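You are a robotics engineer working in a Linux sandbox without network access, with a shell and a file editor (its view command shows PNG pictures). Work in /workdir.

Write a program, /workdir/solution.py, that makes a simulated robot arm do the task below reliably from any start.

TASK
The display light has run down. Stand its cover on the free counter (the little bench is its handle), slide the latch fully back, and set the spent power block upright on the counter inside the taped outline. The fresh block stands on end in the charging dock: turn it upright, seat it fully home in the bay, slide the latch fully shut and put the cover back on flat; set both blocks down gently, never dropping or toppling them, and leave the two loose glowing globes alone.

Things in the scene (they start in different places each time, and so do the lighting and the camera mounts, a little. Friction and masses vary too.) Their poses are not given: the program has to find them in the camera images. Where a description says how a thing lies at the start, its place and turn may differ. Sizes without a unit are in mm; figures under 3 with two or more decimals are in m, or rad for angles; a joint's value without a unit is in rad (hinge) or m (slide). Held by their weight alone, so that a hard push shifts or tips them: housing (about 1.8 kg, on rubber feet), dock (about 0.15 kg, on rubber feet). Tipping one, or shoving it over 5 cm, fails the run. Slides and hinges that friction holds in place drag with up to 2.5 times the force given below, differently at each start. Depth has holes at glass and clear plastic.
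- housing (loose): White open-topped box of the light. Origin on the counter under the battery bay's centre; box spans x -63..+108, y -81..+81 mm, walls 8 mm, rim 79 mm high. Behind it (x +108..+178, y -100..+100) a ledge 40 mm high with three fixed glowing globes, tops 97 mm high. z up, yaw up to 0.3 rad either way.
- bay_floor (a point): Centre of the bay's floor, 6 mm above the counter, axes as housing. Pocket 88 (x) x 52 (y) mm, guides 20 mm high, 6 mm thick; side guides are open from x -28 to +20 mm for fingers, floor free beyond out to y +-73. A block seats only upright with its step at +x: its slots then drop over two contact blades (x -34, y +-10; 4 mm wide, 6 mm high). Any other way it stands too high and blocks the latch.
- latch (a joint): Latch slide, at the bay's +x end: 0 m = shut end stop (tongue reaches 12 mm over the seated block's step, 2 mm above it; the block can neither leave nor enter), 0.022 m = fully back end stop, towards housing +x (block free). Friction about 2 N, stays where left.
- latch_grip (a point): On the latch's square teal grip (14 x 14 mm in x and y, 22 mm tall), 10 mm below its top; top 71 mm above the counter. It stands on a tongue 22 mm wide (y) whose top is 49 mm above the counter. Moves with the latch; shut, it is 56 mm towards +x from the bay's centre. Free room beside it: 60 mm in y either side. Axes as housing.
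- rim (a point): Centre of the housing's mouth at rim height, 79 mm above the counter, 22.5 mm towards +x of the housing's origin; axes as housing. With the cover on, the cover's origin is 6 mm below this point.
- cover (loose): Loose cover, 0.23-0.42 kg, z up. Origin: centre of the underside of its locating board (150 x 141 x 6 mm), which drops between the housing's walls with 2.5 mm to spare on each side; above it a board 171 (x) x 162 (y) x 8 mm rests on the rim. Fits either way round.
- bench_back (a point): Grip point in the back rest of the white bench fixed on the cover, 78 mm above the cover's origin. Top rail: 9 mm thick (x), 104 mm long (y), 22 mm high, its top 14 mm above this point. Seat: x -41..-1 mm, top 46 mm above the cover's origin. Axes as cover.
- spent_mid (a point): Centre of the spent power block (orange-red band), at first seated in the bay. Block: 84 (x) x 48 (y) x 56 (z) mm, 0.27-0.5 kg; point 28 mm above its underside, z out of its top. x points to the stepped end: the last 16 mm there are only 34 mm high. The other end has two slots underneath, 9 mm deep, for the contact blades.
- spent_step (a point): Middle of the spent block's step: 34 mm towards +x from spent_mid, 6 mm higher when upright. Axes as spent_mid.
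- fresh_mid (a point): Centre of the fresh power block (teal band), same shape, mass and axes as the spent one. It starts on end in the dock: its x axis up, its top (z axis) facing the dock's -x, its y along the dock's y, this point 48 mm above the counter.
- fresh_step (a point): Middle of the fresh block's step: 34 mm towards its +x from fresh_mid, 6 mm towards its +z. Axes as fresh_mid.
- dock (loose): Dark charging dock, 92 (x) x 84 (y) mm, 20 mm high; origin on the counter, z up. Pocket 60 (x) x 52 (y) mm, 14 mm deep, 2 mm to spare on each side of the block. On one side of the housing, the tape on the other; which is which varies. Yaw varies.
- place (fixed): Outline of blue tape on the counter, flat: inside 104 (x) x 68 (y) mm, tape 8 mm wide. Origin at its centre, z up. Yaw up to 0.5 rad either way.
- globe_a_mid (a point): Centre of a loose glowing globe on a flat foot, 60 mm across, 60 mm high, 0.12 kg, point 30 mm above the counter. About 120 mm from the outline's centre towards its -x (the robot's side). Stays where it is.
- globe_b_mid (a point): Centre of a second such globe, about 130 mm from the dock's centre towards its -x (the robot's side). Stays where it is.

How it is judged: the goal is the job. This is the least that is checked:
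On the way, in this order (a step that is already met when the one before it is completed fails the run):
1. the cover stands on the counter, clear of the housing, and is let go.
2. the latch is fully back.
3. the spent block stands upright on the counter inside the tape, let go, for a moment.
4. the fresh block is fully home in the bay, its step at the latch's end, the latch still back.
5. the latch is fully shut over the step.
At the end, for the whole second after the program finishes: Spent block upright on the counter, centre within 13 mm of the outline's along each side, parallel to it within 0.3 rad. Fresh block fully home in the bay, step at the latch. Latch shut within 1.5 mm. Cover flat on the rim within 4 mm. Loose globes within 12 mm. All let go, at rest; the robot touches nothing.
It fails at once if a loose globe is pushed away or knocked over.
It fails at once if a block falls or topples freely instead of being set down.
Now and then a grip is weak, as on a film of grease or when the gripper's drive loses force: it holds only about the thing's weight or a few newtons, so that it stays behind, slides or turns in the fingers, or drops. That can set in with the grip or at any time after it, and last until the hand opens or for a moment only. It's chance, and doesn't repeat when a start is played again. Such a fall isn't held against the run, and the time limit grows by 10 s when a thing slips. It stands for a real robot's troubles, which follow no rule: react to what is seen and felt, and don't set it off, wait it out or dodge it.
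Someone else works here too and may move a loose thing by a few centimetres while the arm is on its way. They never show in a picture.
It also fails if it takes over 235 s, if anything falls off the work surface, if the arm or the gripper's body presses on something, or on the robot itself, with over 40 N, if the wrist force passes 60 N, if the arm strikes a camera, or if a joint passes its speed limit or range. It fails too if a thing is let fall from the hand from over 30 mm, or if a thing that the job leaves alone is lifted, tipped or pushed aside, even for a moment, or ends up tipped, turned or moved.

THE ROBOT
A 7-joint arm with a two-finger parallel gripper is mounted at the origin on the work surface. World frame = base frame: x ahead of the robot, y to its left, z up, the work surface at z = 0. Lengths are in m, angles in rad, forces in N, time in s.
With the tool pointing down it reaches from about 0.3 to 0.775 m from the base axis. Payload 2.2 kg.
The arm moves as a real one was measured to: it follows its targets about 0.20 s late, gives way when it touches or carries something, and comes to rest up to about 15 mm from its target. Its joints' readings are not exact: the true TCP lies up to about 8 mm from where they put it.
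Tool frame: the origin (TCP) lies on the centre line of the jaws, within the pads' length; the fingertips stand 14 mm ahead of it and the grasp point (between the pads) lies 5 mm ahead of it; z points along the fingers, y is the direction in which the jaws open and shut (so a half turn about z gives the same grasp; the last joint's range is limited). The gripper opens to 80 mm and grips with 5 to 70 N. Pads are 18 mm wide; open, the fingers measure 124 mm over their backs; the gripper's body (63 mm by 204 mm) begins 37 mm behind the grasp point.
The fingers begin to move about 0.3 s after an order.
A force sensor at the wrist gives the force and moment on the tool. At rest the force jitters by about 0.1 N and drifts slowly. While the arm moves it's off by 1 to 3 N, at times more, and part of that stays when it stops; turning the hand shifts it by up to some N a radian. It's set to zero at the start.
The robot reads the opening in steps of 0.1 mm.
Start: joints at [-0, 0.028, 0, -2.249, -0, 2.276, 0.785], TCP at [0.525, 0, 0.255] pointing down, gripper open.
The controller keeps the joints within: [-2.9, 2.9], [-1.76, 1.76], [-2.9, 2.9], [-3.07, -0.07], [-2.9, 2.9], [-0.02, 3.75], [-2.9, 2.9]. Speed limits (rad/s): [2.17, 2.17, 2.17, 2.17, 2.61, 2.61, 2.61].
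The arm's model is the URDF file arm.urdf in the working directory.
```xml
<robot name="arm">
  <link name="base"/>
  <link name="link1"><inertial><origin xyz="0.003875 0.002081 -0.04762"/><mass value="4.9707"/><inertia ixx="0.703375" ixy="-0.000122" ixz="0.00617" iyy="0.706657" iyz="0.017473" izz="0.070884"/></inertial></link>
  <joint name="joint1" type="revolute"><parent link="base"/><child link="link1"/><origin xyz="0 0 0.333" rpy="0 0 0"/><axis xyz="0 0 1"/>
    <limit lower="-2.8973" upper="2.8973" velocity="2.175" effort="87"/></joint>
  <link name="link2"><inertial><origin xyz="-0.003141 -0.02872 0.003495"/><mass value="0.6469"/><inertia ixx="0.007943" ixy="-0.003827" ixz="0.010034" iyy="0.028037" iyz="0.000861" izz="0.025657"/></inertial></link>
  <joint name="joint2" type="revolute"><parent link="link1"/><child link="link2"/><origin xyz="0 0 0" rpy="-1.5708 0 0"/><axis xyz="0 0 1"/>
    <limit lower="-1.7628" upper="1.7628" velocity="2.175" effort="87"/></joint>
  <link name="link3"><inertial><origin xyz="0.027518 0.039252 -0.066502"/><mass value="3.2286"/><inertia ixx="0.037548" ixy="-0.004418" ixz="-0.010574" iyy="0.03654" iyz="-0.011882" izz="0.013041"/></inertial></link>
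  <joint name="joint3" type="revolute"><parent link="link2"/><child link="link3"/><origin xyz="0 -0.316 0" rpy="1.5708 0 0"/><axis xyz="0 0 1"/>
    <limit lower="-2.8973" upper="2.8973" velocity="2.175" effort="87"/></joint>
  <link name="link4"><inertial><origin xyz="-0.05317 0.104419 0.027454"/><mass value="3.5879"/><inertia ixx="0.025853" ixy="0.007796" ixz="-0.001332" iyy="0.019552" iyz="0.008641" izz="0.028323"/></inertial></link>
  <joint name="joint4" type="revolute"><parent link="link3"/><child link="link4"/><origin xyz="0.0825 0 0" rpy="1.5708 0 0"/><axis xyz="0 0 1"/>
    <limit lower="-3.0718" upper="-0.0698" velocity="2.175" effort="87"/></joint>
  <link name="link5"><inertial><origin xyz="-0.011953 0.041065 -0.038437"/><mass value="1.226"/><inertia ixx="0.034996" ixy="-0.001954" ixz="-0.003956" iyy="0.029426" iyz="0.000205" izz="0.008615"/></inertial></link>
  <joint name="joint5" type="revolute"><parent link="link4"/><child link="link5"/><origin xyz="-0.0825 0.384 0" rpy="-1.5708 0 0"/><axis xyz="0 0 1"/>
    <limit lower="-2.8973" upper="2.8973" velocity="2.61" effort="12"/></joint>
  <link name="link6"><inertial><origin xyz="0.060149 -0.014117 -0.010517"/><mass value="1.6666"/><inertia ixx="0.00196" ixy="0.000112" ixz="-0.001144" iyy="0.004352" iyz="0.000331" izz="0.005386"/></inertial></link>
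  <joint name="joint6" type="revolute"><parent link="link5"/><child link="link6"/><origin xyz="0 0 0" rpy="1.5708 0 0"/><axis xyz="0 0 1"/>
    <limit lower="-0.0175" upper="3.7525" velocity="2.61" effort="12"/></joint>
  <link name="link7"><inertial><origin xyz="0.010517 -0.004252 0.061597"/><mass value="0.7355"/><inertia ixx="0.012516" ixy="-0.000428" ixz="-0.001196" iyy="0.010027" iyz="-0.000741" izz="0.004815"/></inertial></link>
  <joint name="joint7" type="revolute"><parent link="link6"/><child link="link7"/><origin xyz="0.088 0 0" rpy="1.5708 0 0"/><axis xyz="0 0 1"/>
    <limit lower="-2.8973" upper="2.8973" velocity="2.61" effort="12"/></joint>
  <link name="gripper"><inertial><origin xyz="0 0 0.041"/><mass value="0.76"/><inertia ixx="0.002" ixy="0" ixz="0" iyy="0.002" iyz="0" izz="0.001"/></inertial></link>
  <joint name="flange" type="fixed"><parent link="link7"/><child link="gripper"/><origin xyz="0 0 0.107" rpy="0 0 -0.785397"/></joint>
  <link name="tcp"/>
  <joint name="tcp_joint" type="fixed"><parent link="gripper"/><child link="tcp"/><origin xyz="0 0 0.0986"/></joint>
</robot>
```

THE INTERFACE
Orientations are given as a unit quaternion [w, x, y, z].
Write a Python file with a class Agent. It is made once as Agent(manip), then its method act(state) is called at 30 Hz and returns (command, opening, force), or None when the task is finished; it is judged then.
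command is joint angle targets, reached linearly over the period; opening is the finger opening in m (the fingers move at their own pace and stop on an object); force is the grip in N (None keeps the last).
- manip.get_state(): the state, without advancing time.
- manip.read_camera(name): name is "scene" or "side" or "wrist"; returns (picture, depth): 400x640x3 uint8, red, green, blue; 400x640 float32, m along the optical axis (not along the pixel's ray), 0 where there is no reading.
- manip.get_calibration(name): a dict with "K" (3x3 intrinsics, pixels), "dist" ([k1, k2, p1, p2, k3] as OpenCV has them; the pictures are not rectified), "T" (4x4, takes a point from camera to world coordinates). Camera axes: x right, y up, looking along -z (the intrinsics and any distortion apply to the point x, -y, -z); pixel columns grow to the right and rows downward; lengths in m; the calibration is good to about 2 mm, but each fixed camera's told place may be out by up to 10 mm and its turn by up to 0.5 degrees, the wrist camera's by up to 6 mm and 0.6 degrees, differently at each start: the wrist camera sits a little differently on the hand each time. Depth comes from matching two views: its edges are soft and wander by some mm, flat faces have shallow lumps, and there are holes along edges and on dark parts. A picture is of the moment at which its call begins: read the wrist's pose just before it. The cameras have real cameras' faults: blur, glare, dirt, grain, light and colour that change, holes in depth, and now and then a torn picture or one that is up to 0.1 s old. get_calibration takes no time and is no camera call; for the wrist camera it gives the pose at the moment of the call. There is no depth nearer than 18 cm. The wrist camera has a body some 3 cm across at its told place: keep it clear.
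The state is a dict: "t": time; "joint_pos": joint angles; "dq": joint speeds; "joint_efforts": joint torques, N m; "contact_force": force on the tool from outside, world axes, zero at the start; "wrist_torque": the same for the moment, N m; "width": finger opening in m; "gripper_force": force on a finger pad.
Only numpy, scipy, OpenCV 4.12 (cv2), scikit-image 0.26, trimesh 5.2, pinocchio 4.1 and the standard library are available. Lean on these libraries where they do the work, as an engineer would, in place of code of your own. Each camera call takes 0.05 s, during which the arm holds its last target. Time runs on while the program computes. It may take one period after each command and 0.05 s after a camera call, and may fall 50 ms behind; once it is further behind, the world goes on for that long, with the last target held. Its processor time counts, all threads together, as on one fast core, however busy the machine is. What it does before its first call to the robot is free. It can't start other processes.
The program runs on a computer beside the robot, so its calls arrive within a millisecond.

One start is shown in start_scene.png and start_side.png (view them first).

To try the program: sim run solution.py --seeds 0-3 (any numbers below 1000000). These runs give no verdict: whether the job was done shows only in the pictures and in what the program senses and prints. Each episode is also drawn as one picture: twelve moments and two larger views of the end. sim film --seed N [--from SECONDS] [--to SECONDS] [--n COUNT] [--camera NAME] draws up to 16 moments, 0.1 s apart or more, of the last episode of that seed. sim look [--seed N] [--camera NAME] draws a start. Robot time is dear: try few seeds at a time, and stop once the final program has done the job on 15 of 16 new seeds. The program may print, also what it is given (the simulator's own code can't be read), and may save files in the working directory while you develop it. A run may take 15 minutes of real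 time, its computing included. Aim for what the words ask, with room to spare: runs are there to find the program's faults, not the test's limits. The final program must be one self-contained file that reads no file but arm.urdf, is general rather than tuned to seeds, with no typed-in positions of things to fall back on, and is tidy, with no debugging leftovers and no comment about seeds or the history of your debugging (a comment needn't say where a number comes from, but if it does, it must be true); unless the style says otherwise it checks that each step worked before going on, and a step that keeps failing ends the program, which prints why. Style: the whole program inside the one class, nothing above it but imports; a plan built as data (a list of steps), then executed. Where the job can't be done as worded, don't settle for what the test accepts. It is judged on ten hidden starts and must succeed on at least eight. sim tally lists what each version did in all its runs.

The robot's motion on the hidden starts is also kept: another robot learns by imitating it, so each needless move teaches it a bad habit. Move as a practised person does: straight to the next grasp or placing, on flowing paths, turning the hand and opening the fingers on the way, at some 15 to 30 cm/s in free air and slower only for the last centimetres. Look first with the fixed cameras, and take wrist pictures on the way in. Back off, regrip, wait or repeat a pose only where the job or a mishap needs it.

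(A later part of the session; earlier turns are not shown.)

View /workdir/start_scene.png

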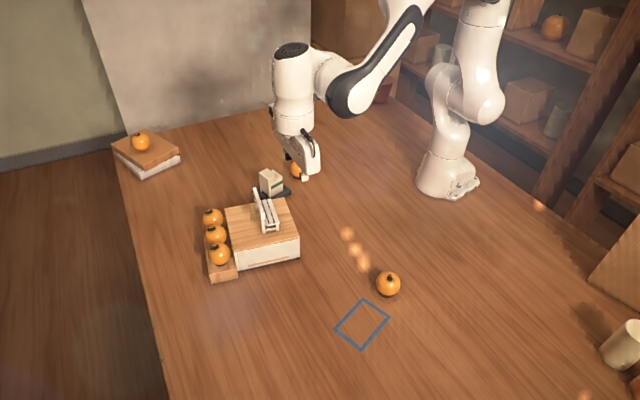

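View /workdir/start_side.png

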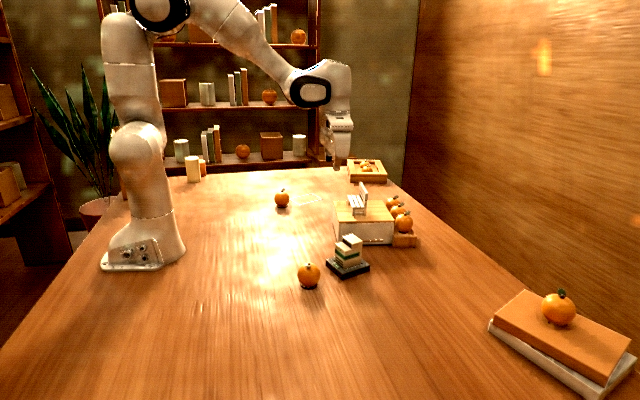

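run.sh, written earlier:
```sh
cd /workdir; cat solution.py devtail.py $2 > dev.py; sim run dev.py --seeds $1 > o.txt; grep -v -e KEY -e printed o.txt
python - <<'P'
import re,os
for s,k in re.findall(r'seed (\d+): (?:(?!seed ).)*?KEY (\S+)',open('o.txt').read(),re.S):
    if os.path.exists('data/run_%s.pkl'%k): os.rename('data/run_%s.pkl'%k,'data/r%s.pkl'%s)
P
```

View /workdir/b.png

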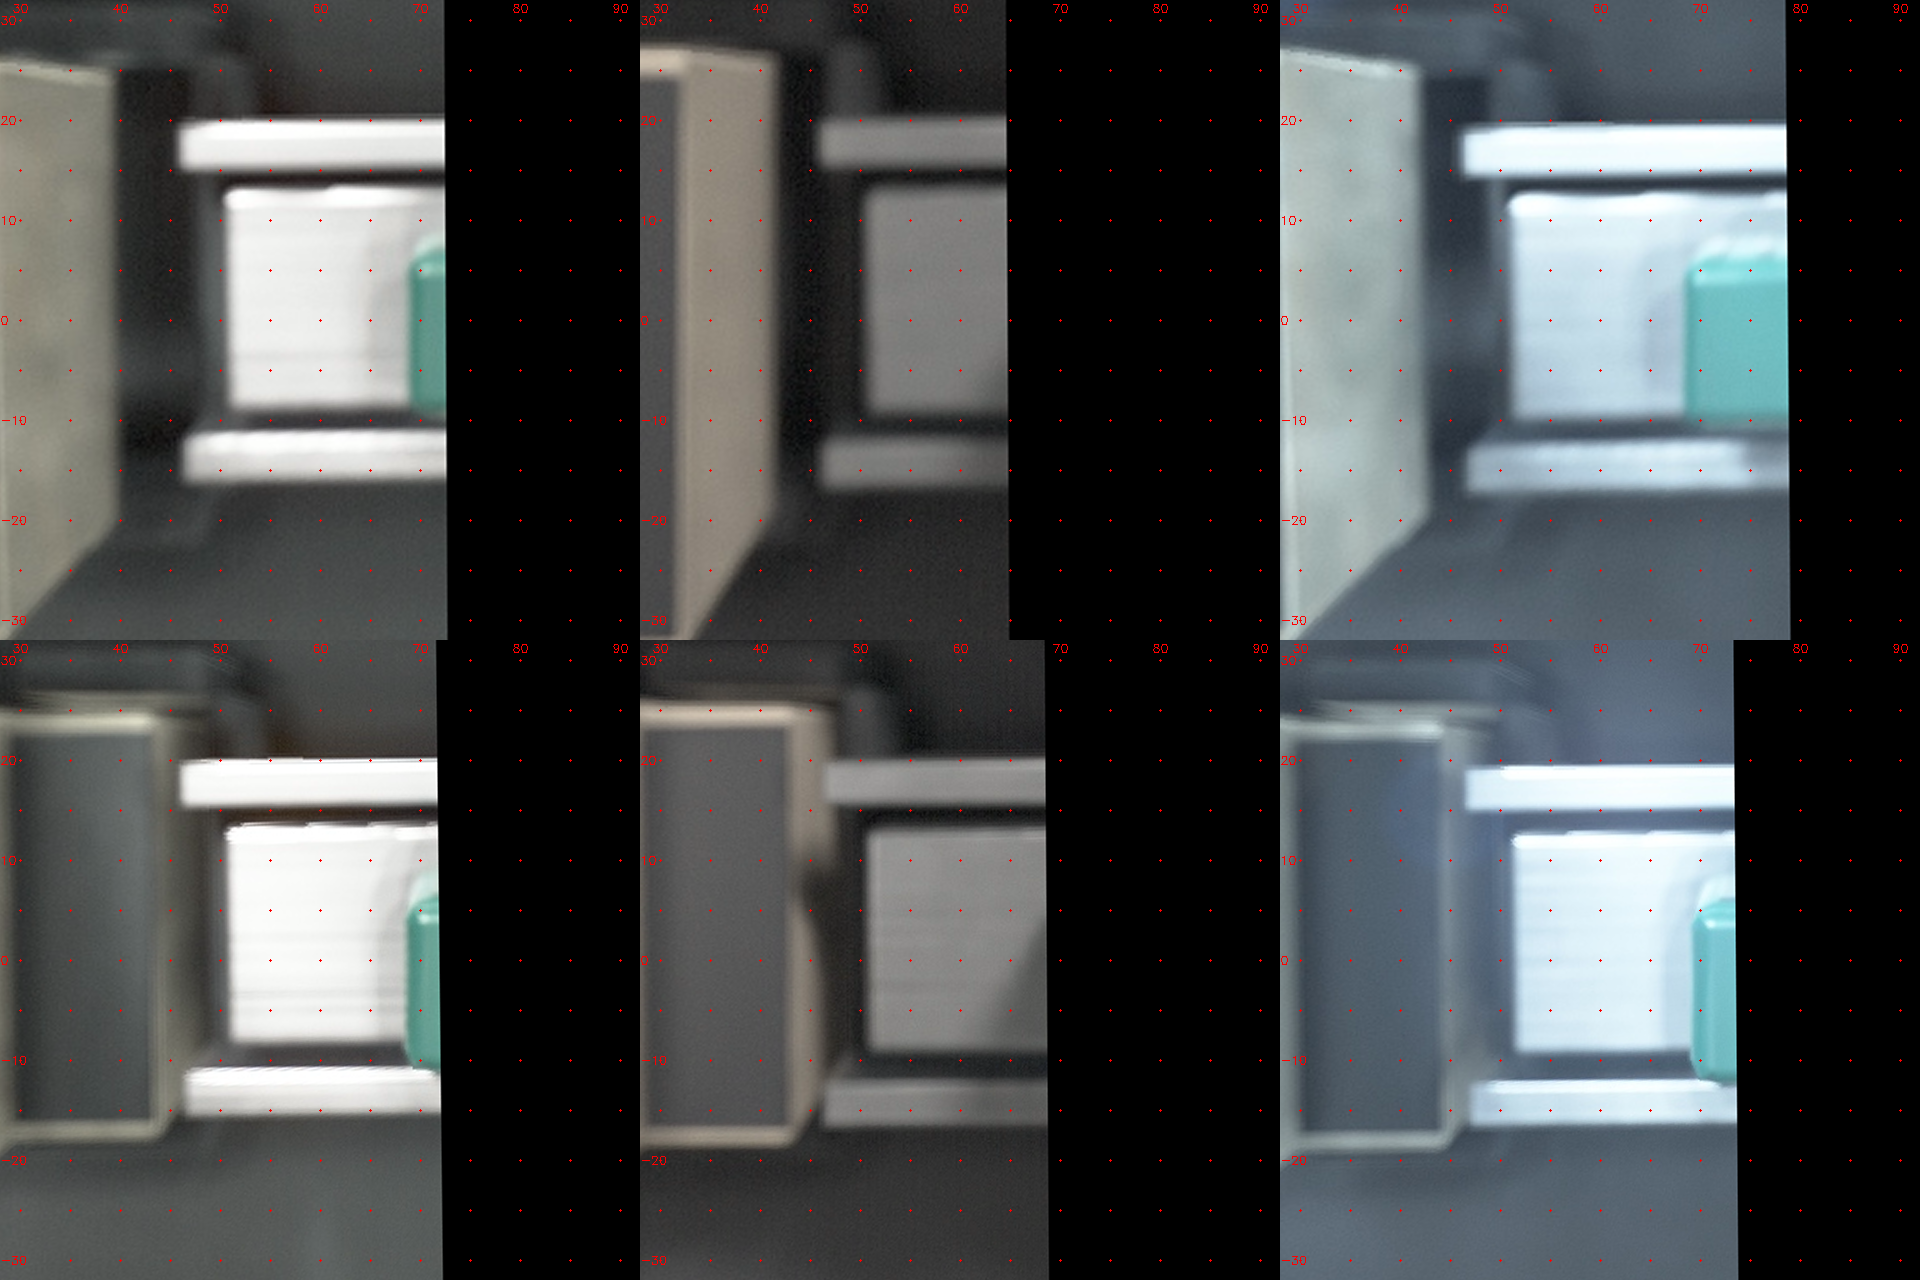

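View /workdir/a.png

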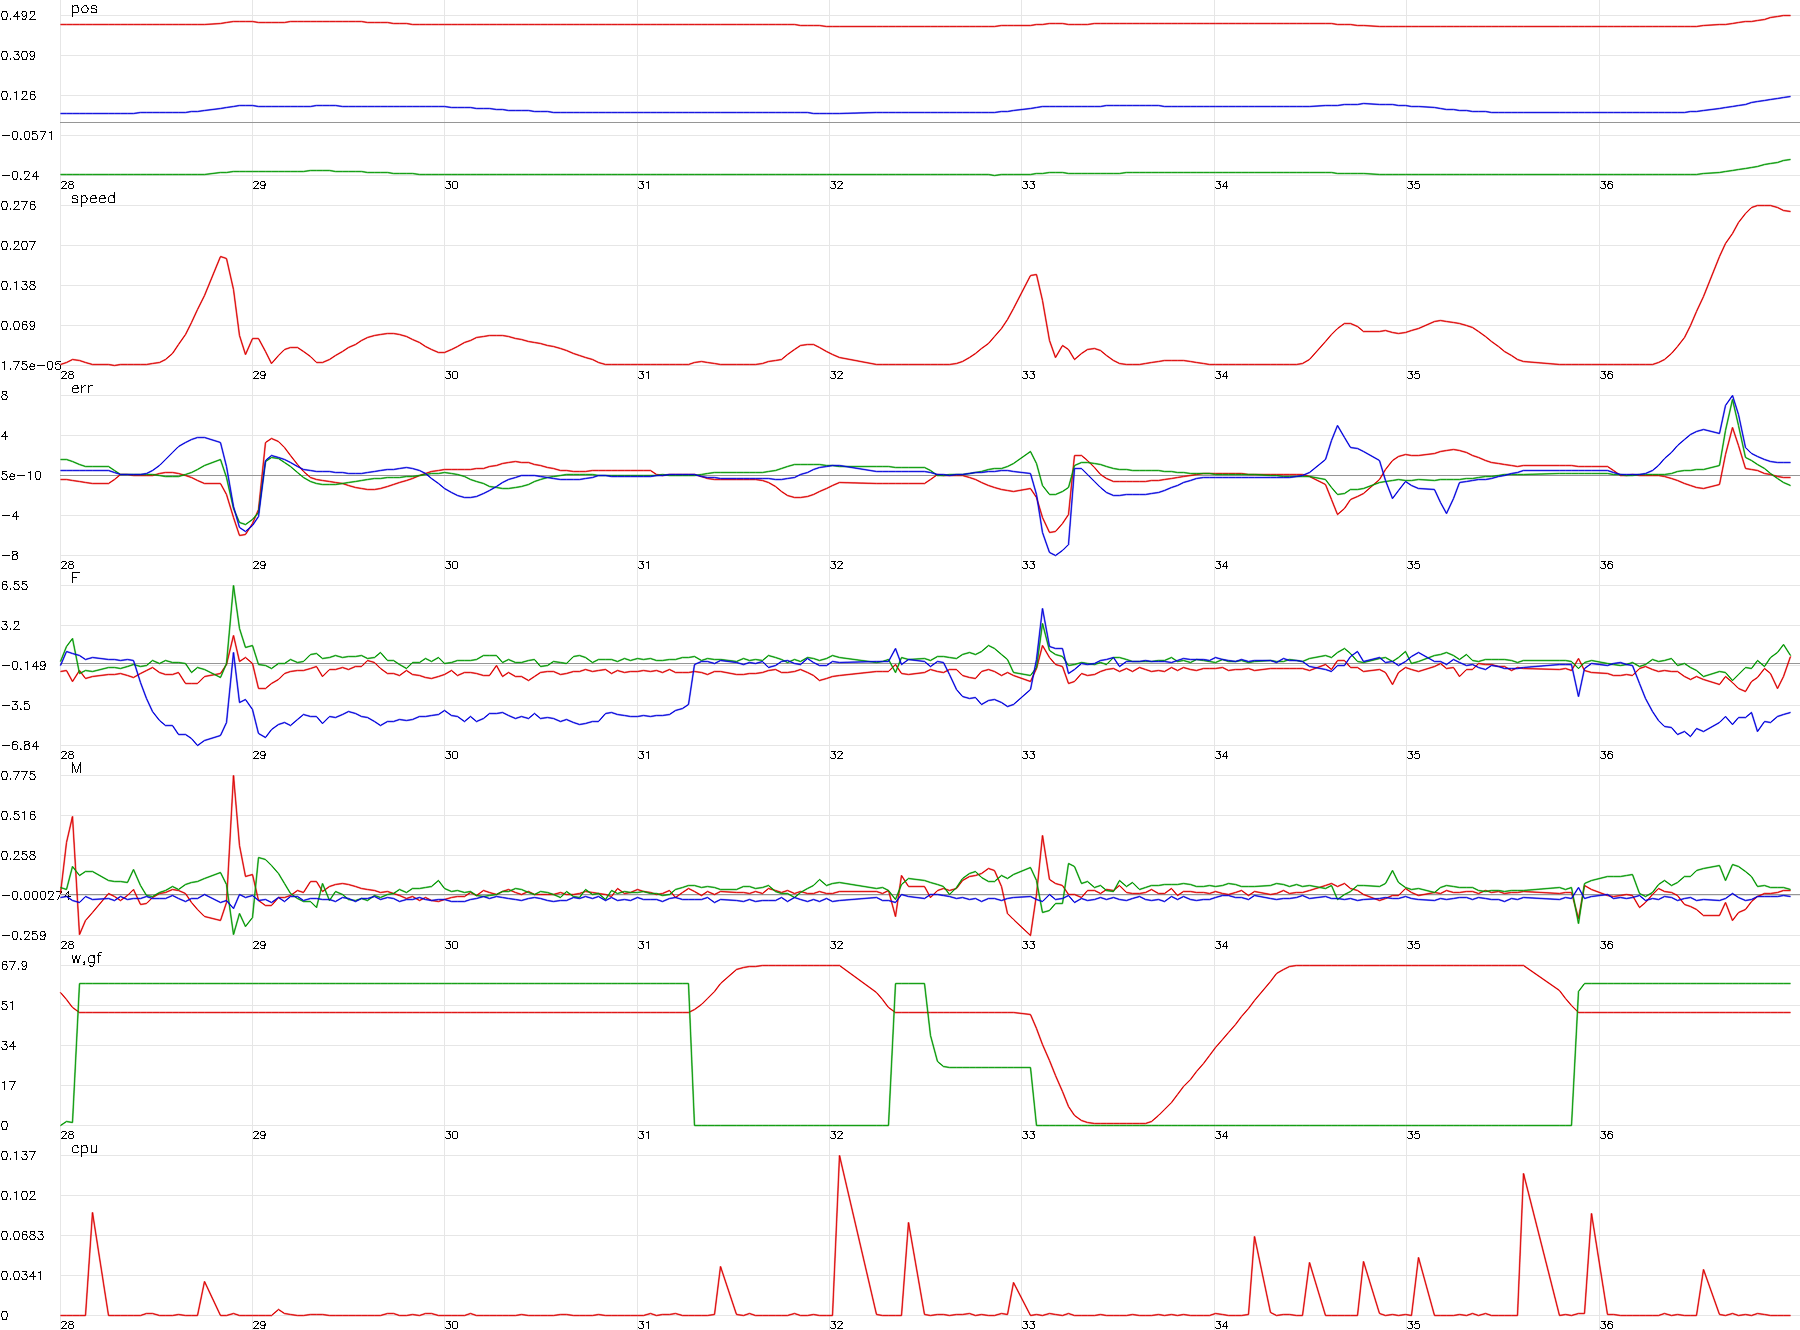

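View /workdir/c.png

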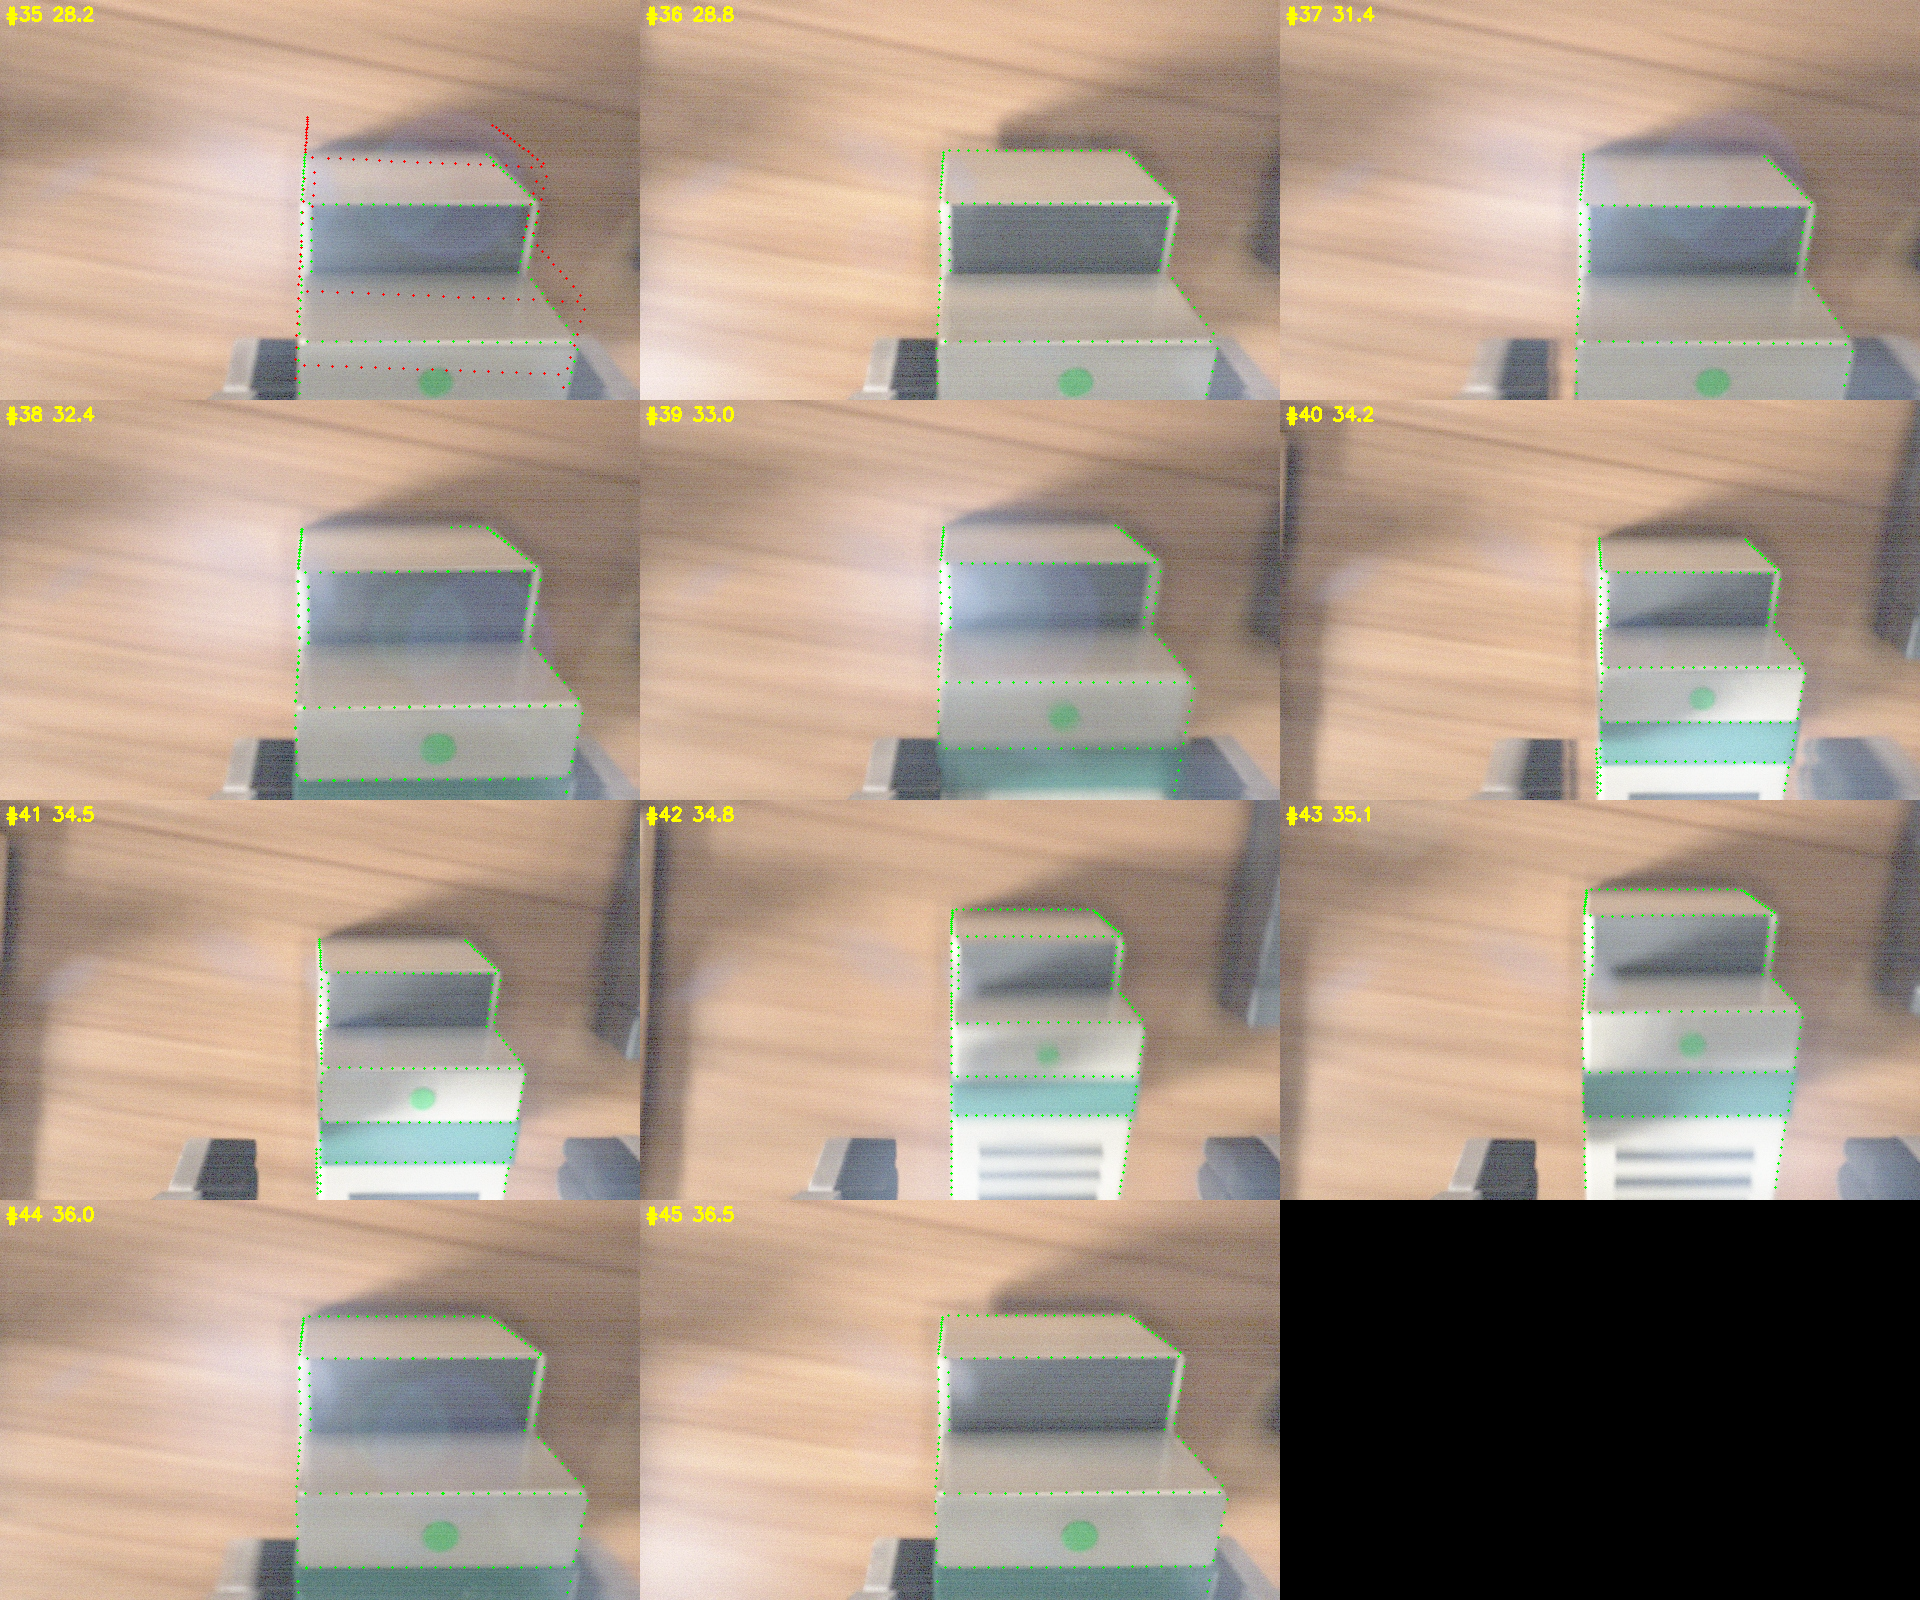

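```bash
cd /workdir; cat > bench.py <<'E'
import pickle,numpy as np,cv2,sys,collections
from multiprocessing import Pool
src=open('solution.py').read()
F0="np.clip(2.5 * np.percentile(strength[:, reach - 25:reach + 25], 35), 0.015, 0.06)";M0="matched = found & (np.abs(offset - slopes @ update) < 2.5)"
def var(k,lo,hi,tol,blur=1.0,pc=50): return [(F0,"np.clip(%g*np.percentile(strength[:, reach - 25:reach + 25],%d),%g,%g)"%(k,pc,lo,hi)),("< 2.5)","< %g)"%tol),("(0, 0), 1.0)","(0, 0), %g)"%blur)]
V={'cur':[],'a':var(2.5,.02,.07,2.5),'b':var(2.5,.02,.05,2.,1.4),'c':var(3,.025,.07,2.,1.),'d':var(3,.018,.04,2.,1.4,35),'e':var(2.5,.015,.035,2.,1.8),'f':var(3.5,.025,.05,2.5,1.4)}
def run(name):
    s=src
    for a,b in V[name]: assert a in s;s=s.replace(a,b)
    g={};exec(s,g);A=g['Agent'](None);rng=np.random.default_rng(0);R=collections.defaultdict(list);blur=float(s.split("shades), (0, 0), ")[1].split(')')[0])
    for seed in (2,3,4,5,6,7):
        L=pickle.load(open('data/r%d.pkl'%seed,'rb'));A.lens=L['lens']
        for f in L['fits']:
            v=dict(f['view']);sp=v['speed'] if 'speed' in v else np.linalg.norm(v['motion'][:2])+.1*np.linalg.norm(v['motion'][3:])
            if sp>.05 or f['q']<.5 or A.size(f['change'])>.004 or len(f['searched'])==1 or (f['searched'][1]==2 and f['pic']%3): continue
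            v['image']=cv2.GaussianBlur(np.log(cv2.imdecode(L['pics'][f['pic']][2],1).astype(np.float32)+30),(0,0),blur)
            A.held,A.grip,A.state=f['held'],f['grip'],f['state'];out=[];S=list(f['searched']);sp=f['spread'] if S[1]==1 else [0.004, 0.001, 0.002, 0.002, 0.005, 0.01]
            for r in (0,rng.uniform(.003,.013),rng.uniform(.026,.045)):
                a=rng.choice([rng.uniform(0,6.3),rng.integers(4)*np.pi/2]);d=np.zeros(6);d[S]=r*np.cos(a),r*np.sin(a),rng.normal()*.02*(r>0)
                m=f['frame']@A.screw(d+f['change']*np.isin(range(6),S))@np.linalg.inv(f['frame']);P={k:m@p for k,p in f['parts'].items()};A.at={**f['at'],**P}
                if 'housing' in P or ('cover' in P and not f['held']): A.at.update({k:m@f['at'][k] for k in ('latch','housing') if k not in P})
                if 'fresh' in P and not f['held']: A.at['dock']=m@f['at']['dock']
                c,q,_=A.fit_edges(v,P,f['frame'],S,sp);e=A.size((c+d)*np.isin(range(6),S));out+=[q>0 and e<.002,q>0 and e>.003 ,q>.45 and e>.003]
            R['+'.join(f['parts']).replace('spent','B').replace('fresh','B')+'*'*(S[1]==2)].append(out)
    return name+'\n'+'\n'.join('  %-14s %3d %s'%(k,len(v),(np.mean(v,0)*100).round().astype(int).reshape(3,3).tolist()) for k,v in list(R.items())+[('ALL',sum(R.values(),[]))])
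with Pool(4) as p: print('\n'.join(p.map(run,V)))
E
OMP_NUM_THREADS=1 OPENBLAS_NUM_THREADS=1 python bench.py
```

```text
cur
  cover           43 [[100, 0, 0], [44, 49, 49], [0, 44, 35]]
  cover*          24 [[100, 0, 0], [62, 25, 12], [0, 33, 8]]
  housing+B       15 [[100, 0, 0], [60, 20, 7], [0, 33, 33]]
  B*              30 [[100, 0, 0], [57, 10, 0], [0, 13, 10]]
  tape            12 [[100, 0, 0], [83, 17, 17], [0, 33, 17]]
  B               48 [[100, 0, 0], [85, 10, 10], [0, 42, 25]]
  housing+latch   31 [[97, 3, 3], [29, 39, 32], [0, 10, 6]]
  ALL            203 [[100, 0, 0], [59, 26, 21], [0, 31, 20]]
a
  cover           43 [[98, 2, 2], [51, 42, 40], [0, 26, 16]]
  cover*          24 [[100, 0, 0], [67, 21, 8], [0, 25, 4]]
  housing+B       15 [[100, 0, 0], [73, 7, 0], [0, 33, 20]]
  B*              30 [[100, 0, 0], [50, 7, 3], [0, 10, 7]]
  tape            12 [[100, 0, 0], [83, 17, 17], [0, 17, 8]]
  B               48 [[100, 0, 0], [88, 8, 6], [0, 27, 17]]
  housing+latch   31 [[100, 0, 0], [29, 29, 26], [0, 3, 0]]
  ALL            203 [[100, 0, 0], [62, 20, 16], [0, 20, 11]]
b
  cover           43 [[98, 2, 2], [49, 40, 37], [0, 21, 12]]
  cover*          24 [[100, 0, 0], [71, 12, 4], [0, 12, 0]]
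  housing+B       15 [[100, 0, 0], [73, 0, 0], [0, 13, 13]]
  B*              30 [[100, 0, 0], [60, 3, 3], [0, 10, 7]]
  tape            12 [[100, 0, 0], [92, 8, 8], [0, 17, 0]]
  B               48 [[98, 0, 0], [79, 6, 4], [0, 10, 8]]
  housing+latch   31 [[100, 0, 0], [26, 29, 26], [0, 3, 0]]
  ALL            203 [[99, 0, 0], [61, 17, 14], [0, 12, 6]]
c
  cover           43 [[98, 2, 2], [49, 42, 40], [0, 21, 9]]
  cover*          24 [[100, 0, 0], [62, 21, 8], [0, 17, 4]]
  housing+B       15 [[100, 0, 0], [73, 0, 0], [0, 13, 13]]
  B*              30 [[100, 0, 0], [53, 3, 3], [0, 7, 7]]
  tape            12 [[100, 0, 0], [83, 17, 17], [0, 8, 0]]
  B               48 [[98, 0, 0], [81, 4, 4], [0, 12, 8]]
  housing+latch   31 [[100, 0, 0], [29, 23, 16], [0, 3, 0]]
  ALL            203 [[99, 0, 0], [60, 17, 14], [0, 12, 6]]
d
  cover           43 [[98, 2, 2], [44, 47, 44], [0, 28, 23]]
  cover*          24 [[100, 0, 0], [67, 21, 8], [0, 12, 0]]
  housing+B       15 [[100, 0, 0], [67, 7, 0], [0, 20, 13]]
  B*              30 [[100, 0, 0], [63, 0, 0], [0, 13, 7]]
  tape            12 [[100, 0, 0], [92, 8, 8], [0, 17, 0]]
  B               48 [[98, 0, 0], [81, 4, 4], [0, 8, 6]]
  housing+latch   31 [[97, 3, 3], [26, 35, 32], [0, 3, 0]]
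  ALL            203 [[99, 1, 1], [60, 20, 17], [0, 14, 8]]
e
  cover           43 [[98, 2, 2], [47, 40, 35], [0, 16, 16]]
  cover*          24 [[100, 0, 0], [71, 12, 4], [0, 12, 0]]
  housing+B       15 [[100, 0, 0], [60, 0, 0], [0, 13, 13]]
  B*              30 [[100, 0, 0], [53, 0, 0], [0, 7, 3]]
  tape            12 [[100, 0, 0], [83, 17, 17], [0, 17, 0]]
  B               48 [[98, 0, 0], [81, 4, 2], [0, 8, 6]]
  housing+latch   31 [[100, 0, 0], [26, 32, 32], [0, 0, 0]]
  ALL            203 [[99, 0, 0], [59, 17, 14], [0, 10, 6]]
f
  cover           43 [[98, 2, 2], [53, 35, 33], [0, 14, 7]]
  cover*          24 [[100, 0, 0], [71, 12, 4], [0, 17, 0]]
  housing+B       15 [[100, 0, 0], [73, 0, 0], [0, 20, 20]]
  B*              30 [[100, 0, 0], [57, 3, 3], [0, 7, 7]]
  tape            12 [[100, 0, 0], [83, 17, 17], [0, 17, 8]]
  B               48 [[100, 0, 0], [83, 6, 4], [0, 4, 2]]
  housing+latch   31 [[100, 0, 0], [26, 32, 29], [0, 0, 0]]
  ALL            203 [[100, 0, 0], [62, 17, 14], [0, 9, 5]]
```

```bash
cd /workdir; python - <<'E'
from ed import *
method('fit_edges','''
    def fit_edges(self, view, parts, frame, searched, spread, reluctance=0.08):
        """Lay the parts' edges on the picture's: the motion in a frame, its quality and variance.

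        The `searched` freedoms are tried on a grid. The best few motions and no motion at all are
        then refined in all six freedoms, held back by their spreads. The quality is the share of
        edges matched in the worst direction, or 0 if the parts are not recognised.
        """
        points, directions, weights, _ = self.visible_edges(view, parts)
        if weights.sum() < 8:
            return np.zeros(6), 0.0, None
        searched, reach = list(searched), 100
        strength, slopes = self.edge_profiles(view, points, directions, frame, reach)
        faint = np.clip(3.5 * np.median(strength[:, reach - 25:reach + 25]), 0.025, 0.05)
        peaks = strength * (strength == ndimage.maximum_filter1d(strength, 5, axis=1))
        peaks = peaks ** 2 / (peaks ** 2 + faint ** 2)
        reward = ndimage.grey_dilation(peaks, structure=-np.linspace(-1, 1, 13)[None] ** 2)
        alike = (directions @ directions.T) ** 2 @ weights
        reward *= (weights / np.sqrt(alike + 10))[:, None]
        ticks = [np.arange(-12, 13) * 0.0014 if k < 3 else np.arange(-4, 5) * 0.025 for k in searched]
        grid = np.stack(np.meshgrid(*ticks), -1).astype(np.float32)
        index = grid.reshape(-1, len(searched)) @ slopes[:, searched].T.astype(np.float32)
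        index = index.clip(-reach, reach) + np.arange(reach + 0.5, reward.size, 2 * reach + 1, "f")
        score = reward.take(index.astype(np.intp)).sum(1).reshape(grid.shape[:-1])
        summits = score == ndimage.maximum_filter(score, (3, 3, 9)[:score.ndim])
        starts = grid[summits][np.argsort(-score[summits])[:3]]

        fits = []
        for start in [0 * starts[0], *starts]:
            change = np.zeros(6)
            change[searched] = start
            fits.append(self.refine_edges(view, parts, frame, change, faint, searched, spread))
        change, quality, variance, share = max(
            fits, key=lambda fit: fit[1] + fit[3] - reluctance * min(self.size(fit[0]) / 0.004, 1))
        return change, quality if quality > 0.2 and share > 0.55 else 0.0, variance
''')
edit(("def refine_edges(self, view, edges,","def refine_edges(self, view, parts,"),
("""        points, directions, weights, crease = edges
""","""        def moved_by(motion):
            return frame @ self.screw(motion) @ np.linalg.inv(frame)

        points, directions, weights, crease = self.visible_edges(
            view, {name: moved_by(change) @ pose for name, pose in parts.items()})
        if weights.sum() < 8:
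            return change, 0.0, None, 0.0
"""),
("""            moved = frame @ self.screw(change) @ np.linalg.inv(frame)
""","""            moved = moved_by(change) @ np.linalg.inv(moved_by(start))
"""),("(0, 0), 1.0)","(0, 0), 1.4)"),
("""        lifted = points + 0.0002 * (first + second)
""","""        keep &= np.cumsum(keep) % (keep.sum() // 260 + 1) == 0
        lifted = points + 0.0002 * (first + second)
"""),("(points[:, 2] > 0.0002)","((points[:, 2] > 0.0002) | (self.held in parts))"))
s=open('bench.py').read()
import re
s=re.sub(r"V=\{.*","""V={'cur':[],'two':[('[summits])[:3]]','[summits])[:2]]')],'tol':[('< 2.5)','< 1.8)')],'r':[('(8, 5, 4)','(6, 4)')]}""",s)
s=s.replace("c,q,_=A.fit","t=time.process_time();c,q,_=A.fit").replace(";e=A.size",";TT.append(time.process_time()-t);e=A.size").replace("    s=src","    s=src;TT=[];import time").replace("return name+","return name+str(np.mean(TT))+")
open('bench.py','w').write(s)
E
OMP_NUM_THREADS=1 OPENBLAS_NUM_THREADS=1 python bench.py
```

```text
cur0.022594056121510695
  cover           43 [[91, 9, 9], [72, 26, 23], [0, 51, 16]]
  cover*          24 [[92, 8, 8], [58, 33, 21], [0, 46, 12]]
  housing+B       15 [[100, 0, 0], [93, 7, 7], [0, 27, 20]]
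  B*              30 [[100, 0, 0], [83, 7, 7], [0, 27, 3]]
  tape            12 [[100, 0, 0], [100, 0, 0], [0, 42, 17]]
  B               48 [[100, 0, 0], [98, 2, 0], [0, 23, 6]]
  housing+latch   31 [[97, 3, 3], [71, 19, 16], [0, 16, 10]]
  ALL            203 [[97, 3, 3], [81, 14, 11], [0, 33, 11]]
two0.02024291743842363
  cover           43 [[93, 7, 7], [70, 28, 23], [0, 51, 14]]
  cover*          24 [[92, 8, 8], [62, 29, 17], [0, 38, 12]]
  housing+B       15 [[100, 0, 0], [100, 0, 0], [0, 27, 20]]
  B*              30 [[100, 0, 0], [83, 7, 7], [0, 23, 3]]
  tape            12 [[100, 0, 0], [100, 0, 0], [0, 42, 8]]
  B               48 [[100, 0, 0], [98, 0, 0], [0, 21, 4]]
  housing+latch   31 [[100, 0, 0], [58, 32, 23], [0, 10, 6]]
  ALL            203 [[98, 2, 2], [80, 15, 11], [0, 30, 9]]
tol0.02272383728735632
  cover           43 [[86, 14, 14], [63, 35, 30], [0, 47, 9]]
  cover*          24 [[96, 4, 4], [62, 25, 17], [0, 38, 12]]
  housing+B       15 [[93, 7, 7], [100, 0, 0], [0, 13, 0]]
  B*              30 [[97, 0, 0], [80, 7, 7], [0, 20, 0]]
  tape            12 [[100, 0, 0], [100, 0, 0], [0, 42, 17]]
  B               48 [[100, 0, 0], [98, 0, 0], [0, 15, 4]]
  housing+latch   31 [[90, 6, 6], [71, 16, 13], [0, 10, 6]]
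  ALL            203 [[94, 5, 5], [80, 14, 11], [0, 26, 6]]
r0.02081155332840722
  cover           43 [[91, 9, 9], [72, 26, 23], [0, 49, 16]]
  cover*          24 [[92, 8, 8], [62, 29, 17], [0, 42, 12]]
  housing+B       15 [[93, 7, 7], [93, 7, 7], [0, 27, 13]]
  B*              30 [[100, 0, 0], [80, 13, 7], [0, 30, 3]]
  tape            12 [[100, 0, 0], [100, 0, 0], [0, 33, 17]]
  B               48 [[100, 0, 0], [96, 0, 0], [0, 15, 4]]
  housing+latch   31 [[97, 0, 0], [68, 23, 19], [0, 13, 6]]
  ALL            203 [[96, 3, 3], [80, 15, 11], [0, 29, 9]]
```

```bash
cd /workdir; python - <<'E'
from ed import *
edit(("spread, reluctance=0.08):","spread, reluctance):"),
("""        then refined in all six freedoms, held back by their spreads. The quality is the share of
        edges matched in the worst direction, or 0 if the parts are not recognised.""","""        then refined in all six freedoms, held back by their spreads; a jump must fit better by
        `reluctance`. The quality is the share of edges matched in the worst direction, or 0 if
        the parts are not recognised."""),
("""        change, quality, noise = self.fit_edges(view, {part: self.at[part] for part in parts},
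                                                frame, level, [0.02, 0.02, 0.001, 1e-4, 1e-4, 0.2])
""","""        change, quality, noise = self.fit_edges(
            view, {part: self.at[part] for part in parts}, frame, level,
            [0.02, 0.02, 0.001, 1e-4, 1e-4, 0.2], 0.25 if self.variance[base][0, 0] < 8e-6 else 0.05)
"""),
("1e-4, 1e-4, 0.01])","1e-4, 1e-4, 0.01], 0.4)"),
("""        return self.fit_edges(view, {self.held: view["hand"] @ grip}, view["hand"], (0, 2, 4),
                              [0.004, 0.001, 0.002, 0.002, 0.005, 0.01])""","""        searched = (2, 4) if self.held == "cover" else (0, 2, 4)
        return self.fit_edges(view, {self.held: view["hand"] @ grip}, view["hand"], searched,
                              [0.002, 0.001, 0.002, 0.002, 0.005, 0.01], 0.25)"""),
("""            wrist = -self.grip[:3, 2]
""","""            wrist = -self.grip[2, :3]
"""),
("""            hand = raised(remaining()) @ self.grip
            hand[:3, 3] = (raised(share * remaining()) @ self.grip)[:3, 3]
""","""            grasp = np.linalg.inv(self.grip)
            hand = raised(remaining()) @ grasp
            hand[:3, 3] = (raised(share * remaining()) @ grasp)[:3, 3]
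"""),('"counter", 0.005)','"counter", 0.003)'),
("""            yield from self.move([(goal(), self.NEAR)], shut=True)""","""            self.touching = False
            yield from self.move([(goal(), self.NEAR)], shut=True)"""),
("[[-0.0015, -half, 0.0065], [-0.0015, half, 0.0065], [0.004, 0, 0.0095]]","[[-0.0008, -half, 0.0063], [-0.0008, half, 0.0063], [0.0047, 0, 0.0093]]"),
("""        return self.at[base] @ self.pose(*self.SEATS[name, base])
""","""        pose = self.at[base] @ self.pose(*self.SEATS[name, base])
        if name == "cover" and self.apart(pose, self.cover_home) < 0.0045:
            return self.cover_home
        return pose
"""),
("        self.origin = None ","        self.cover_home = np.eye(4)  # where the cover was gripped; best unless the housing moves\n        self.origin = None "),
("""        yield from self.pick("cover", self.cover_grasp())
""","""        yield from self.pick("cover", self.cover_grasp())
        if self.origin[1] == "housing":
            self.cover_home = self.origin[0]
"""),
("""            change = np.linalg.inv(self.at[name]) @ found
            moved = np.linalg.norm(change[:3, 3]) + 0.05 * np.linalg.norm(pin.log3(change[:3, :3]))
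""","""            moved = self.apart(self.at[name], found)
"""),("0.005 if name == \"housing\" else 0.012","0.004 if name == \"housing\" else 0.01"),
("""    @staticmethod
    def doubt(""","""    def apart(self, first, second):
        change = np.linalg.inv(first) @ second
        return self.size(np.r_[change[:3, 3], pin.log3(change[:3, :3])])

    @staticmethod
    def doubt("""),
("""        yield from self.wait(self.LAG)
        self.hold_here()
        yield from self.wait(0.2)
        if self.held and""","""        yield from self.brake()
        if self.held and"""),
("    def wait(self, seconds):","""    def brake(self):
        (before, earlier), (now, joints) = self.trail[-2], self.trail[-1]
        step = (joints - earlier) * self.PERIOD / (now - before)
        for share in np.cumsum([0.8, 0.6, 0.4, 0.2]):
            self.target = self.kinematics(joints + share * step)[0]
            yield
        yield from self.wait(0.3)
        self.hold_here()

    def wait(self, seconds):"""),
("""                    if misses in (3, 6) and watched:
                        self.survey([watched])
""",""),
("""            if self.held and self.grip_lost():""","""            if lifting and self.state["gripper_force"] < 0.6 * self.squeeze:
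                raise self.Mishap("the grip is weak")
            if self.held and self.grip_lost():"""),
("way[2] < -0.012","way[2] < -0.018"),("TRIES = 3","TRIES = 6"),
)
method('watch','''
    def watch(self, name, decisive):
        """Take a picture on the way; return whether the held and the watched thing were seen.

        The fixed cameras are asked as well if a decisive picture is not convincing, or if the
        cover in the hand hides the housing.
        """
        view = self.wrist_view()
        in_hand = not self.held or self.see_grip(view)
        if not name:
            return in_hand
        if self.held == "cover":
            if decisive:
                self.survey([name])
            return in_hand
        if self.see(name, view, 0.55 if decisive else 0.0):
            return in_hand
        if decisive and np.linalg.norm(view["motion"][:2]) < 0.04:
            self.survey([name])
            return self.see(name, view) and in_hand
        return False
''')
E
bash run.sh 8-11; python show.py 8,9,10,11 e
```

```text
seed 8: ran (44.54 s, 1.43 s of it while the program computed)
  peaks (forces smoothed over 0.04 s; joint_speed as a share of its limit): {'wrist_N': 10.37, 'joint_speed': 0.69}
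    END 42.7
seed 9: ran (46.62 s, 1.83 s of it while the program computed)
  peaks (forces smoothed over 0.04 s; joint_speed as a share of its limit): {'wrist_N': 9.52, 'joint_speed': 0.67}
    END 45.0
seed 10: ran (45.58 s, 1.04 s of it while the program computed)
  peaks (forces smoothed over 0.04 s; joint_speed as a share of its limit): {'wrist_N': 9.7, 'joint_speed': 0.66}
    END 43.8
seed 11: ran (52.68 s, 1.12 s of it while the program computed)
  peaks (forces smoothed over 0.04 s; joint_speed as a share of its limit): {'wrist_N': 9.94, 'joint_speed': 0.67}
    34.9 s, slide the latch shut: the latch did not reach its end stop; trying again.
    43.4 s, put the cover back: the grip is weak; trying again.
    END 50.9
seed 8 drawn, picture: /workdir/pics/film_33_8.png
seed 9 drawn, picture: /workdir/pics/film_33_9.png
seed 10 drawn, picture: /workdir/pics/film_33_10.png
seed 11 drawn, picture: /workdir/pics/film_33_11.png
4 run
== seed 8
3.9 picked cover [ 0.2  0.  -0.3 -0.   1.7 -0. ] 0.008664 59.996713399887085 [622.2 -23.   73.    0.    0.  180.4]
6.6 landed cover [ 0.2 -0.2 -0.7 -2.3  0.4 -1.5] [-0.86 -0.11  4.26  0.05  0.32 -0.  ]
7.1 released cover counter [404.9 -25.    0.   -0.   -0.  179.7]
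11.6 latch 0.022 seat [622.2 -23.   73.    0.    0.  180.4]
13.5 picked spent [ 1.3 -0.  -0.3  0.   0.8  0. ] 0.047652 59.99706566333771 [599.4 -25.6  34.    0.    0.  185.4]
16.4 landed spent [ 0.4  0.7 -0.3 -0.6 -0.5  4.5] [ 0.36 -0.11  0.98  0.01 -0.09  0.  ]
16.9 released spent tape [ 0.3  1.   0.   0.  -0.   4.4]
21.0 picked fresh [ 0.1  0.  -0.6 -0.  -1.1  0. ] 0.047652 59.97916638851166 [  459.8   262.8    48.     40.1 -1570.4    40.1]
23.9 landed fresh [-0.5 -0.2  1.3 -1.8  0.1  3.2] [-0.46 -0.28  4.22 -0.55  0.65 -0.06]
25.7 released fresh counter [525.6 138.   28.   -0.   -0.  849.8]
27.3 picked fresh [-1.3  0.   1.6 -0.  -7.2 -0. ] 0.047652 59.99696373939514 [523.9 138.8  28.   -0.   -0.  852.9]
30.8 landed fresh [ 0.1  0.   0.5  0.  -0.7  1.8] [-2.39  0.61  6.48  0.05  0.54  0.  ]
31.2 released fresh housing [ 0.1  0.2 -0.  -0.  -0.   2.1]
34.7 latch 0.0 seat [622.2 -23.   73.    0.    0.  180.4]
38.4 picked cover [-0.3  0.  -0.3  0.  -1.7 -0. ] 0.008664 60.0011944770813 [404.6 -24.8  -0.   -0.   -0.  177.4]
41.3 landed cover [ 0.1 -0.9  0.7 -2.3 -2.2 -0.2] [-2.27  0.38  5.19 -0.03  0.54 -0.02]
41.7 released cover housing [ 0.7  0.2  0.  -0.  -0.   0.6]
== seed 9
3.6 picked cover [ 0.6 -0.  -0.2 -0.  -0.1 -0. ] 0.008664 59.99891817569733 [564.1 -26.7  73.    0.    0.  176.3]
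6.4 landed cover [-0.1 -0.8  0.6 -4.7  2.2 -0.5] [-2.62  0.19  8.01  0.12  0.63  0.01]
6.8 released cover counter [360.8 -55.2   0.    0.    0.  176.4]
11.3 latch 0.022 seat [564.1 -26.7  73.    0.    0.  176.3]
13.2 picked spent [ 0.5 -0.  -0.4  0.   0.9  0. ] 0.047652 59.99700665473938 [540.8 -30.7  34.    0.    0.  177.6]
16.8 landed spent [ 1.6  0.4 -1.8  0.7 -7.  -1.5] [-1.16 -1.05  6.28 -0.13  0.09  0.  ]
17.2 released spent tape [ 1.6  0.5  0.  -0.   0.  -2.2]
21.8 picked fresh [ 0.1 -0.  -0.6  0.  -0.8  0. ] 0.047652 59.992602467536926 [  509.8  -314.3    48.    151.6 -1565.5   151.6]
25.6 landed fresh [ 2.3  0.8 -1.3  2.7  1.5 -0.2] [-1.35 -0.61  6.52  0.99  0.43  0.18]
27.5 released fresh counter [  586.1  -190.6    28.      0.     -0.  -1309.1]
29.0 picked fresh [-3.8 -0.   2.6  0.  -5.2  0. ] 0.047652 59.95856702327728 [  584.7  -190.     28.      0.     -0.  -1311. ]
33.0 landed fresh [-0.  -0.1  0.5 -0.6 -0.7  0.3] [-2.55 -0.13  6.99  0.04  0.68  0.04]
33.4 released fresh housing [-0.1  0.2  0.   0.  -0.   1.2]
36.9 latch 0.0 seat [564.1 -26.7  73.    0.    0.  176.3]
40.6 picked cover [-0.3 -0.  -0.5 -0.  -0.9 -0. ] 0.008664 59.99783456325531 [361.1 -55.    0.    0.    0.  173.5]
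43.5 landed cover [ 0.1 -0.7 -0.6 -1.7 -1.4  0.6] [-2.25 -0.05  4.55 -0.06  0.51 -0.05]
43.9 released cover housing [ 0.7  0.2 -0.  -0.   0.   0.9]
== seed 10
3.4 picked cover [ 0.5  0.   0.1 -0.  -0.1 -0. ] 0.008664 59.98061656951904 [ 586.3   -4.8   73.     0.    -0.  -191.5]
6.0 landed cover [ 0.  -0.3  0.9 -2.6 -1.9  0.4] [-1.12  0.23  5.37 -0.02  0.37 -0.01]
6.5 released cover counter [ 390.    64.7   -0.    -0.    -0.  -189.5]
11.0 latch 0.022 seat [ 586.3   -4.8   73.     0.    -0.  -191.5]
12.9 picked spent [ 0.4 -0.  -0.2  0.   0.9 -0. ] 0.047652 60.00008583068848 [ 562.6   -1.5   34.     0.    -0.  -195.6]
16.4 landed spent [ 0.1 -0.9 -1.9 -1.8 -1.  -2.6] [-0.55 -0.05  6.15  0.18  0.18 -0.01]
16.8 released spent tape [ 0.  -0.7  0.  -0.  -0.  -1.8]
21.3 picked fresh [ 0.   0.  -0.7  0.  -0.5 -0. ] 0.047652 59.96265649795532 [  480.7   278.4    48.    190.1 -1562.4   190.1]
24.4 landed fresh [ 2.2 -0.4 -1.2 -3.1  0.1  2.2] [-0.15 -0.17  6.15 -0.7   1.08  0.01]
26.2 released fresh counter [555.5 169.5  28.   -0.   -0.  644. ]
28.1 picked fresh [-2.7  0.   1.2 -0.  -6.2  0. ] 0.047652 59.995577931404114 [552.  169.3  28.   -0.   -0.  648.2]
31.6 landed fresh [ 0.1  0.1  0.4  0.4 -0.7 -1.1] [-3.61  0.39  7.41 -0.1   0.77 -0.05]
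32.0 released fresh housing [-0.1  0.3 -0.  -0.   0.  -1.1]
35.6 latch 0.0 seat [ 586.3   -4.8   73.     0.    -0.  -191.5]
39.3 picked cover [-0.1  0.  -0.4  0.  -1.3 -0. ] 0.008664 59.99563694000244 [ 389.9   64.    -0.    -0.    -0.  -190.8]
42.4 landed cover [ 0.1 -0.6 -0.9 -1.6  0.9  0. ] [-3.24  0.12  6.88  0.01  0.78  0.01]
42.8 released cover housing [ 0.4 -0.1  0.  -0.   0.   1.1]
== seed 11
3.4 picked cover [ 0.4  0.  -0.4  0.   1.5 -0. ] 0.008664 59.999191761016846 [ 618.4  -42.    73.     0.    -0.  -272.3]
6.2 landed cover [ 0.  -0.2  0.4 -2.6 -2.3  0.1] [-2.17 -0.12  6.76 -0.03  0.6  -0.01]
6.7 released cover counter [ 419.7   20.1    0.     0.    -0.  -269.6]
11.5 latch 0.022 seat [ 618.4  -42.    73.     0.    -0.  -272.3]
13.4 picked spent [ 0.8 -0.  -0.1  0.   0.7  0. ] 0.047652 60.00027000904083 [ 596.4  -35.5   34.     0.    -0.  -268.8]
16.5 landed spent [ 0.5 -0.8 -0.4 -0.8 -2.  -0.8] [-1.13 -0.02  4.69 -0.01  0.31 -0.02]
17.0 released spent tape [ 0.3 -0.4  0.   0.   0.   0.2]
21.0 picked fresh [ 0.3  0.  -0.4  0.  -0.6 -0. ] 0.047652 59.95478689670563 [  452.7   243.4    48.    123.5 -1567.3   123.5]
24.0 landed fresh [ 1.4 -0.5 -0.4 -3.1 -0.2  3.1] [-0.08 -0.52  5.98 -0.63  1.14  0.04]
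25.8 released fresh counter [540.5 154.1  28.   -0.   -0.  559.9]
27.6 picked fresh [-1.5  0.   1.8 -0.  -6.6  0. ] 0.047652 59.99453008174896 [537.9 154.4  28.   -0.   -0.  562. ]
30.9 landed fresh [ 0.   0.1  0.4  0.2 -0.3 -1.2] [-2.62  0.42  4.73 -0.    0.55 -0.04]
31.4 released fresh housing [ 0.1  0.3  0.  -0.  -0.  -0.1]
39.6 latch 0.0 seat [ 618.4  -42.    73.     0.    -0.  -272.3]
43.0 picked cover [ 0.1  0.  -0.1 -0.  -1.5  0. ] 0.008664 60.00004827976227 [ 419.9   20.1    0.     0.    -0.  -270.1]
46.4 picked cover [-0.4  0.  -0.   0.  -0.4 -0. ] 0.008664 60.00001788139343 [ 417.7   20.     0.     0.    -0.  -266.4]
49.4 landed cover [ 0.1 -0.6 -0.4 -1.6  0.3  0.3] [-3.3   0.54  7.22  0.04  0.79  0.01]
49.9 released cover housing [ 0.3  0.1  0.   0.  -0.   1.4]
```

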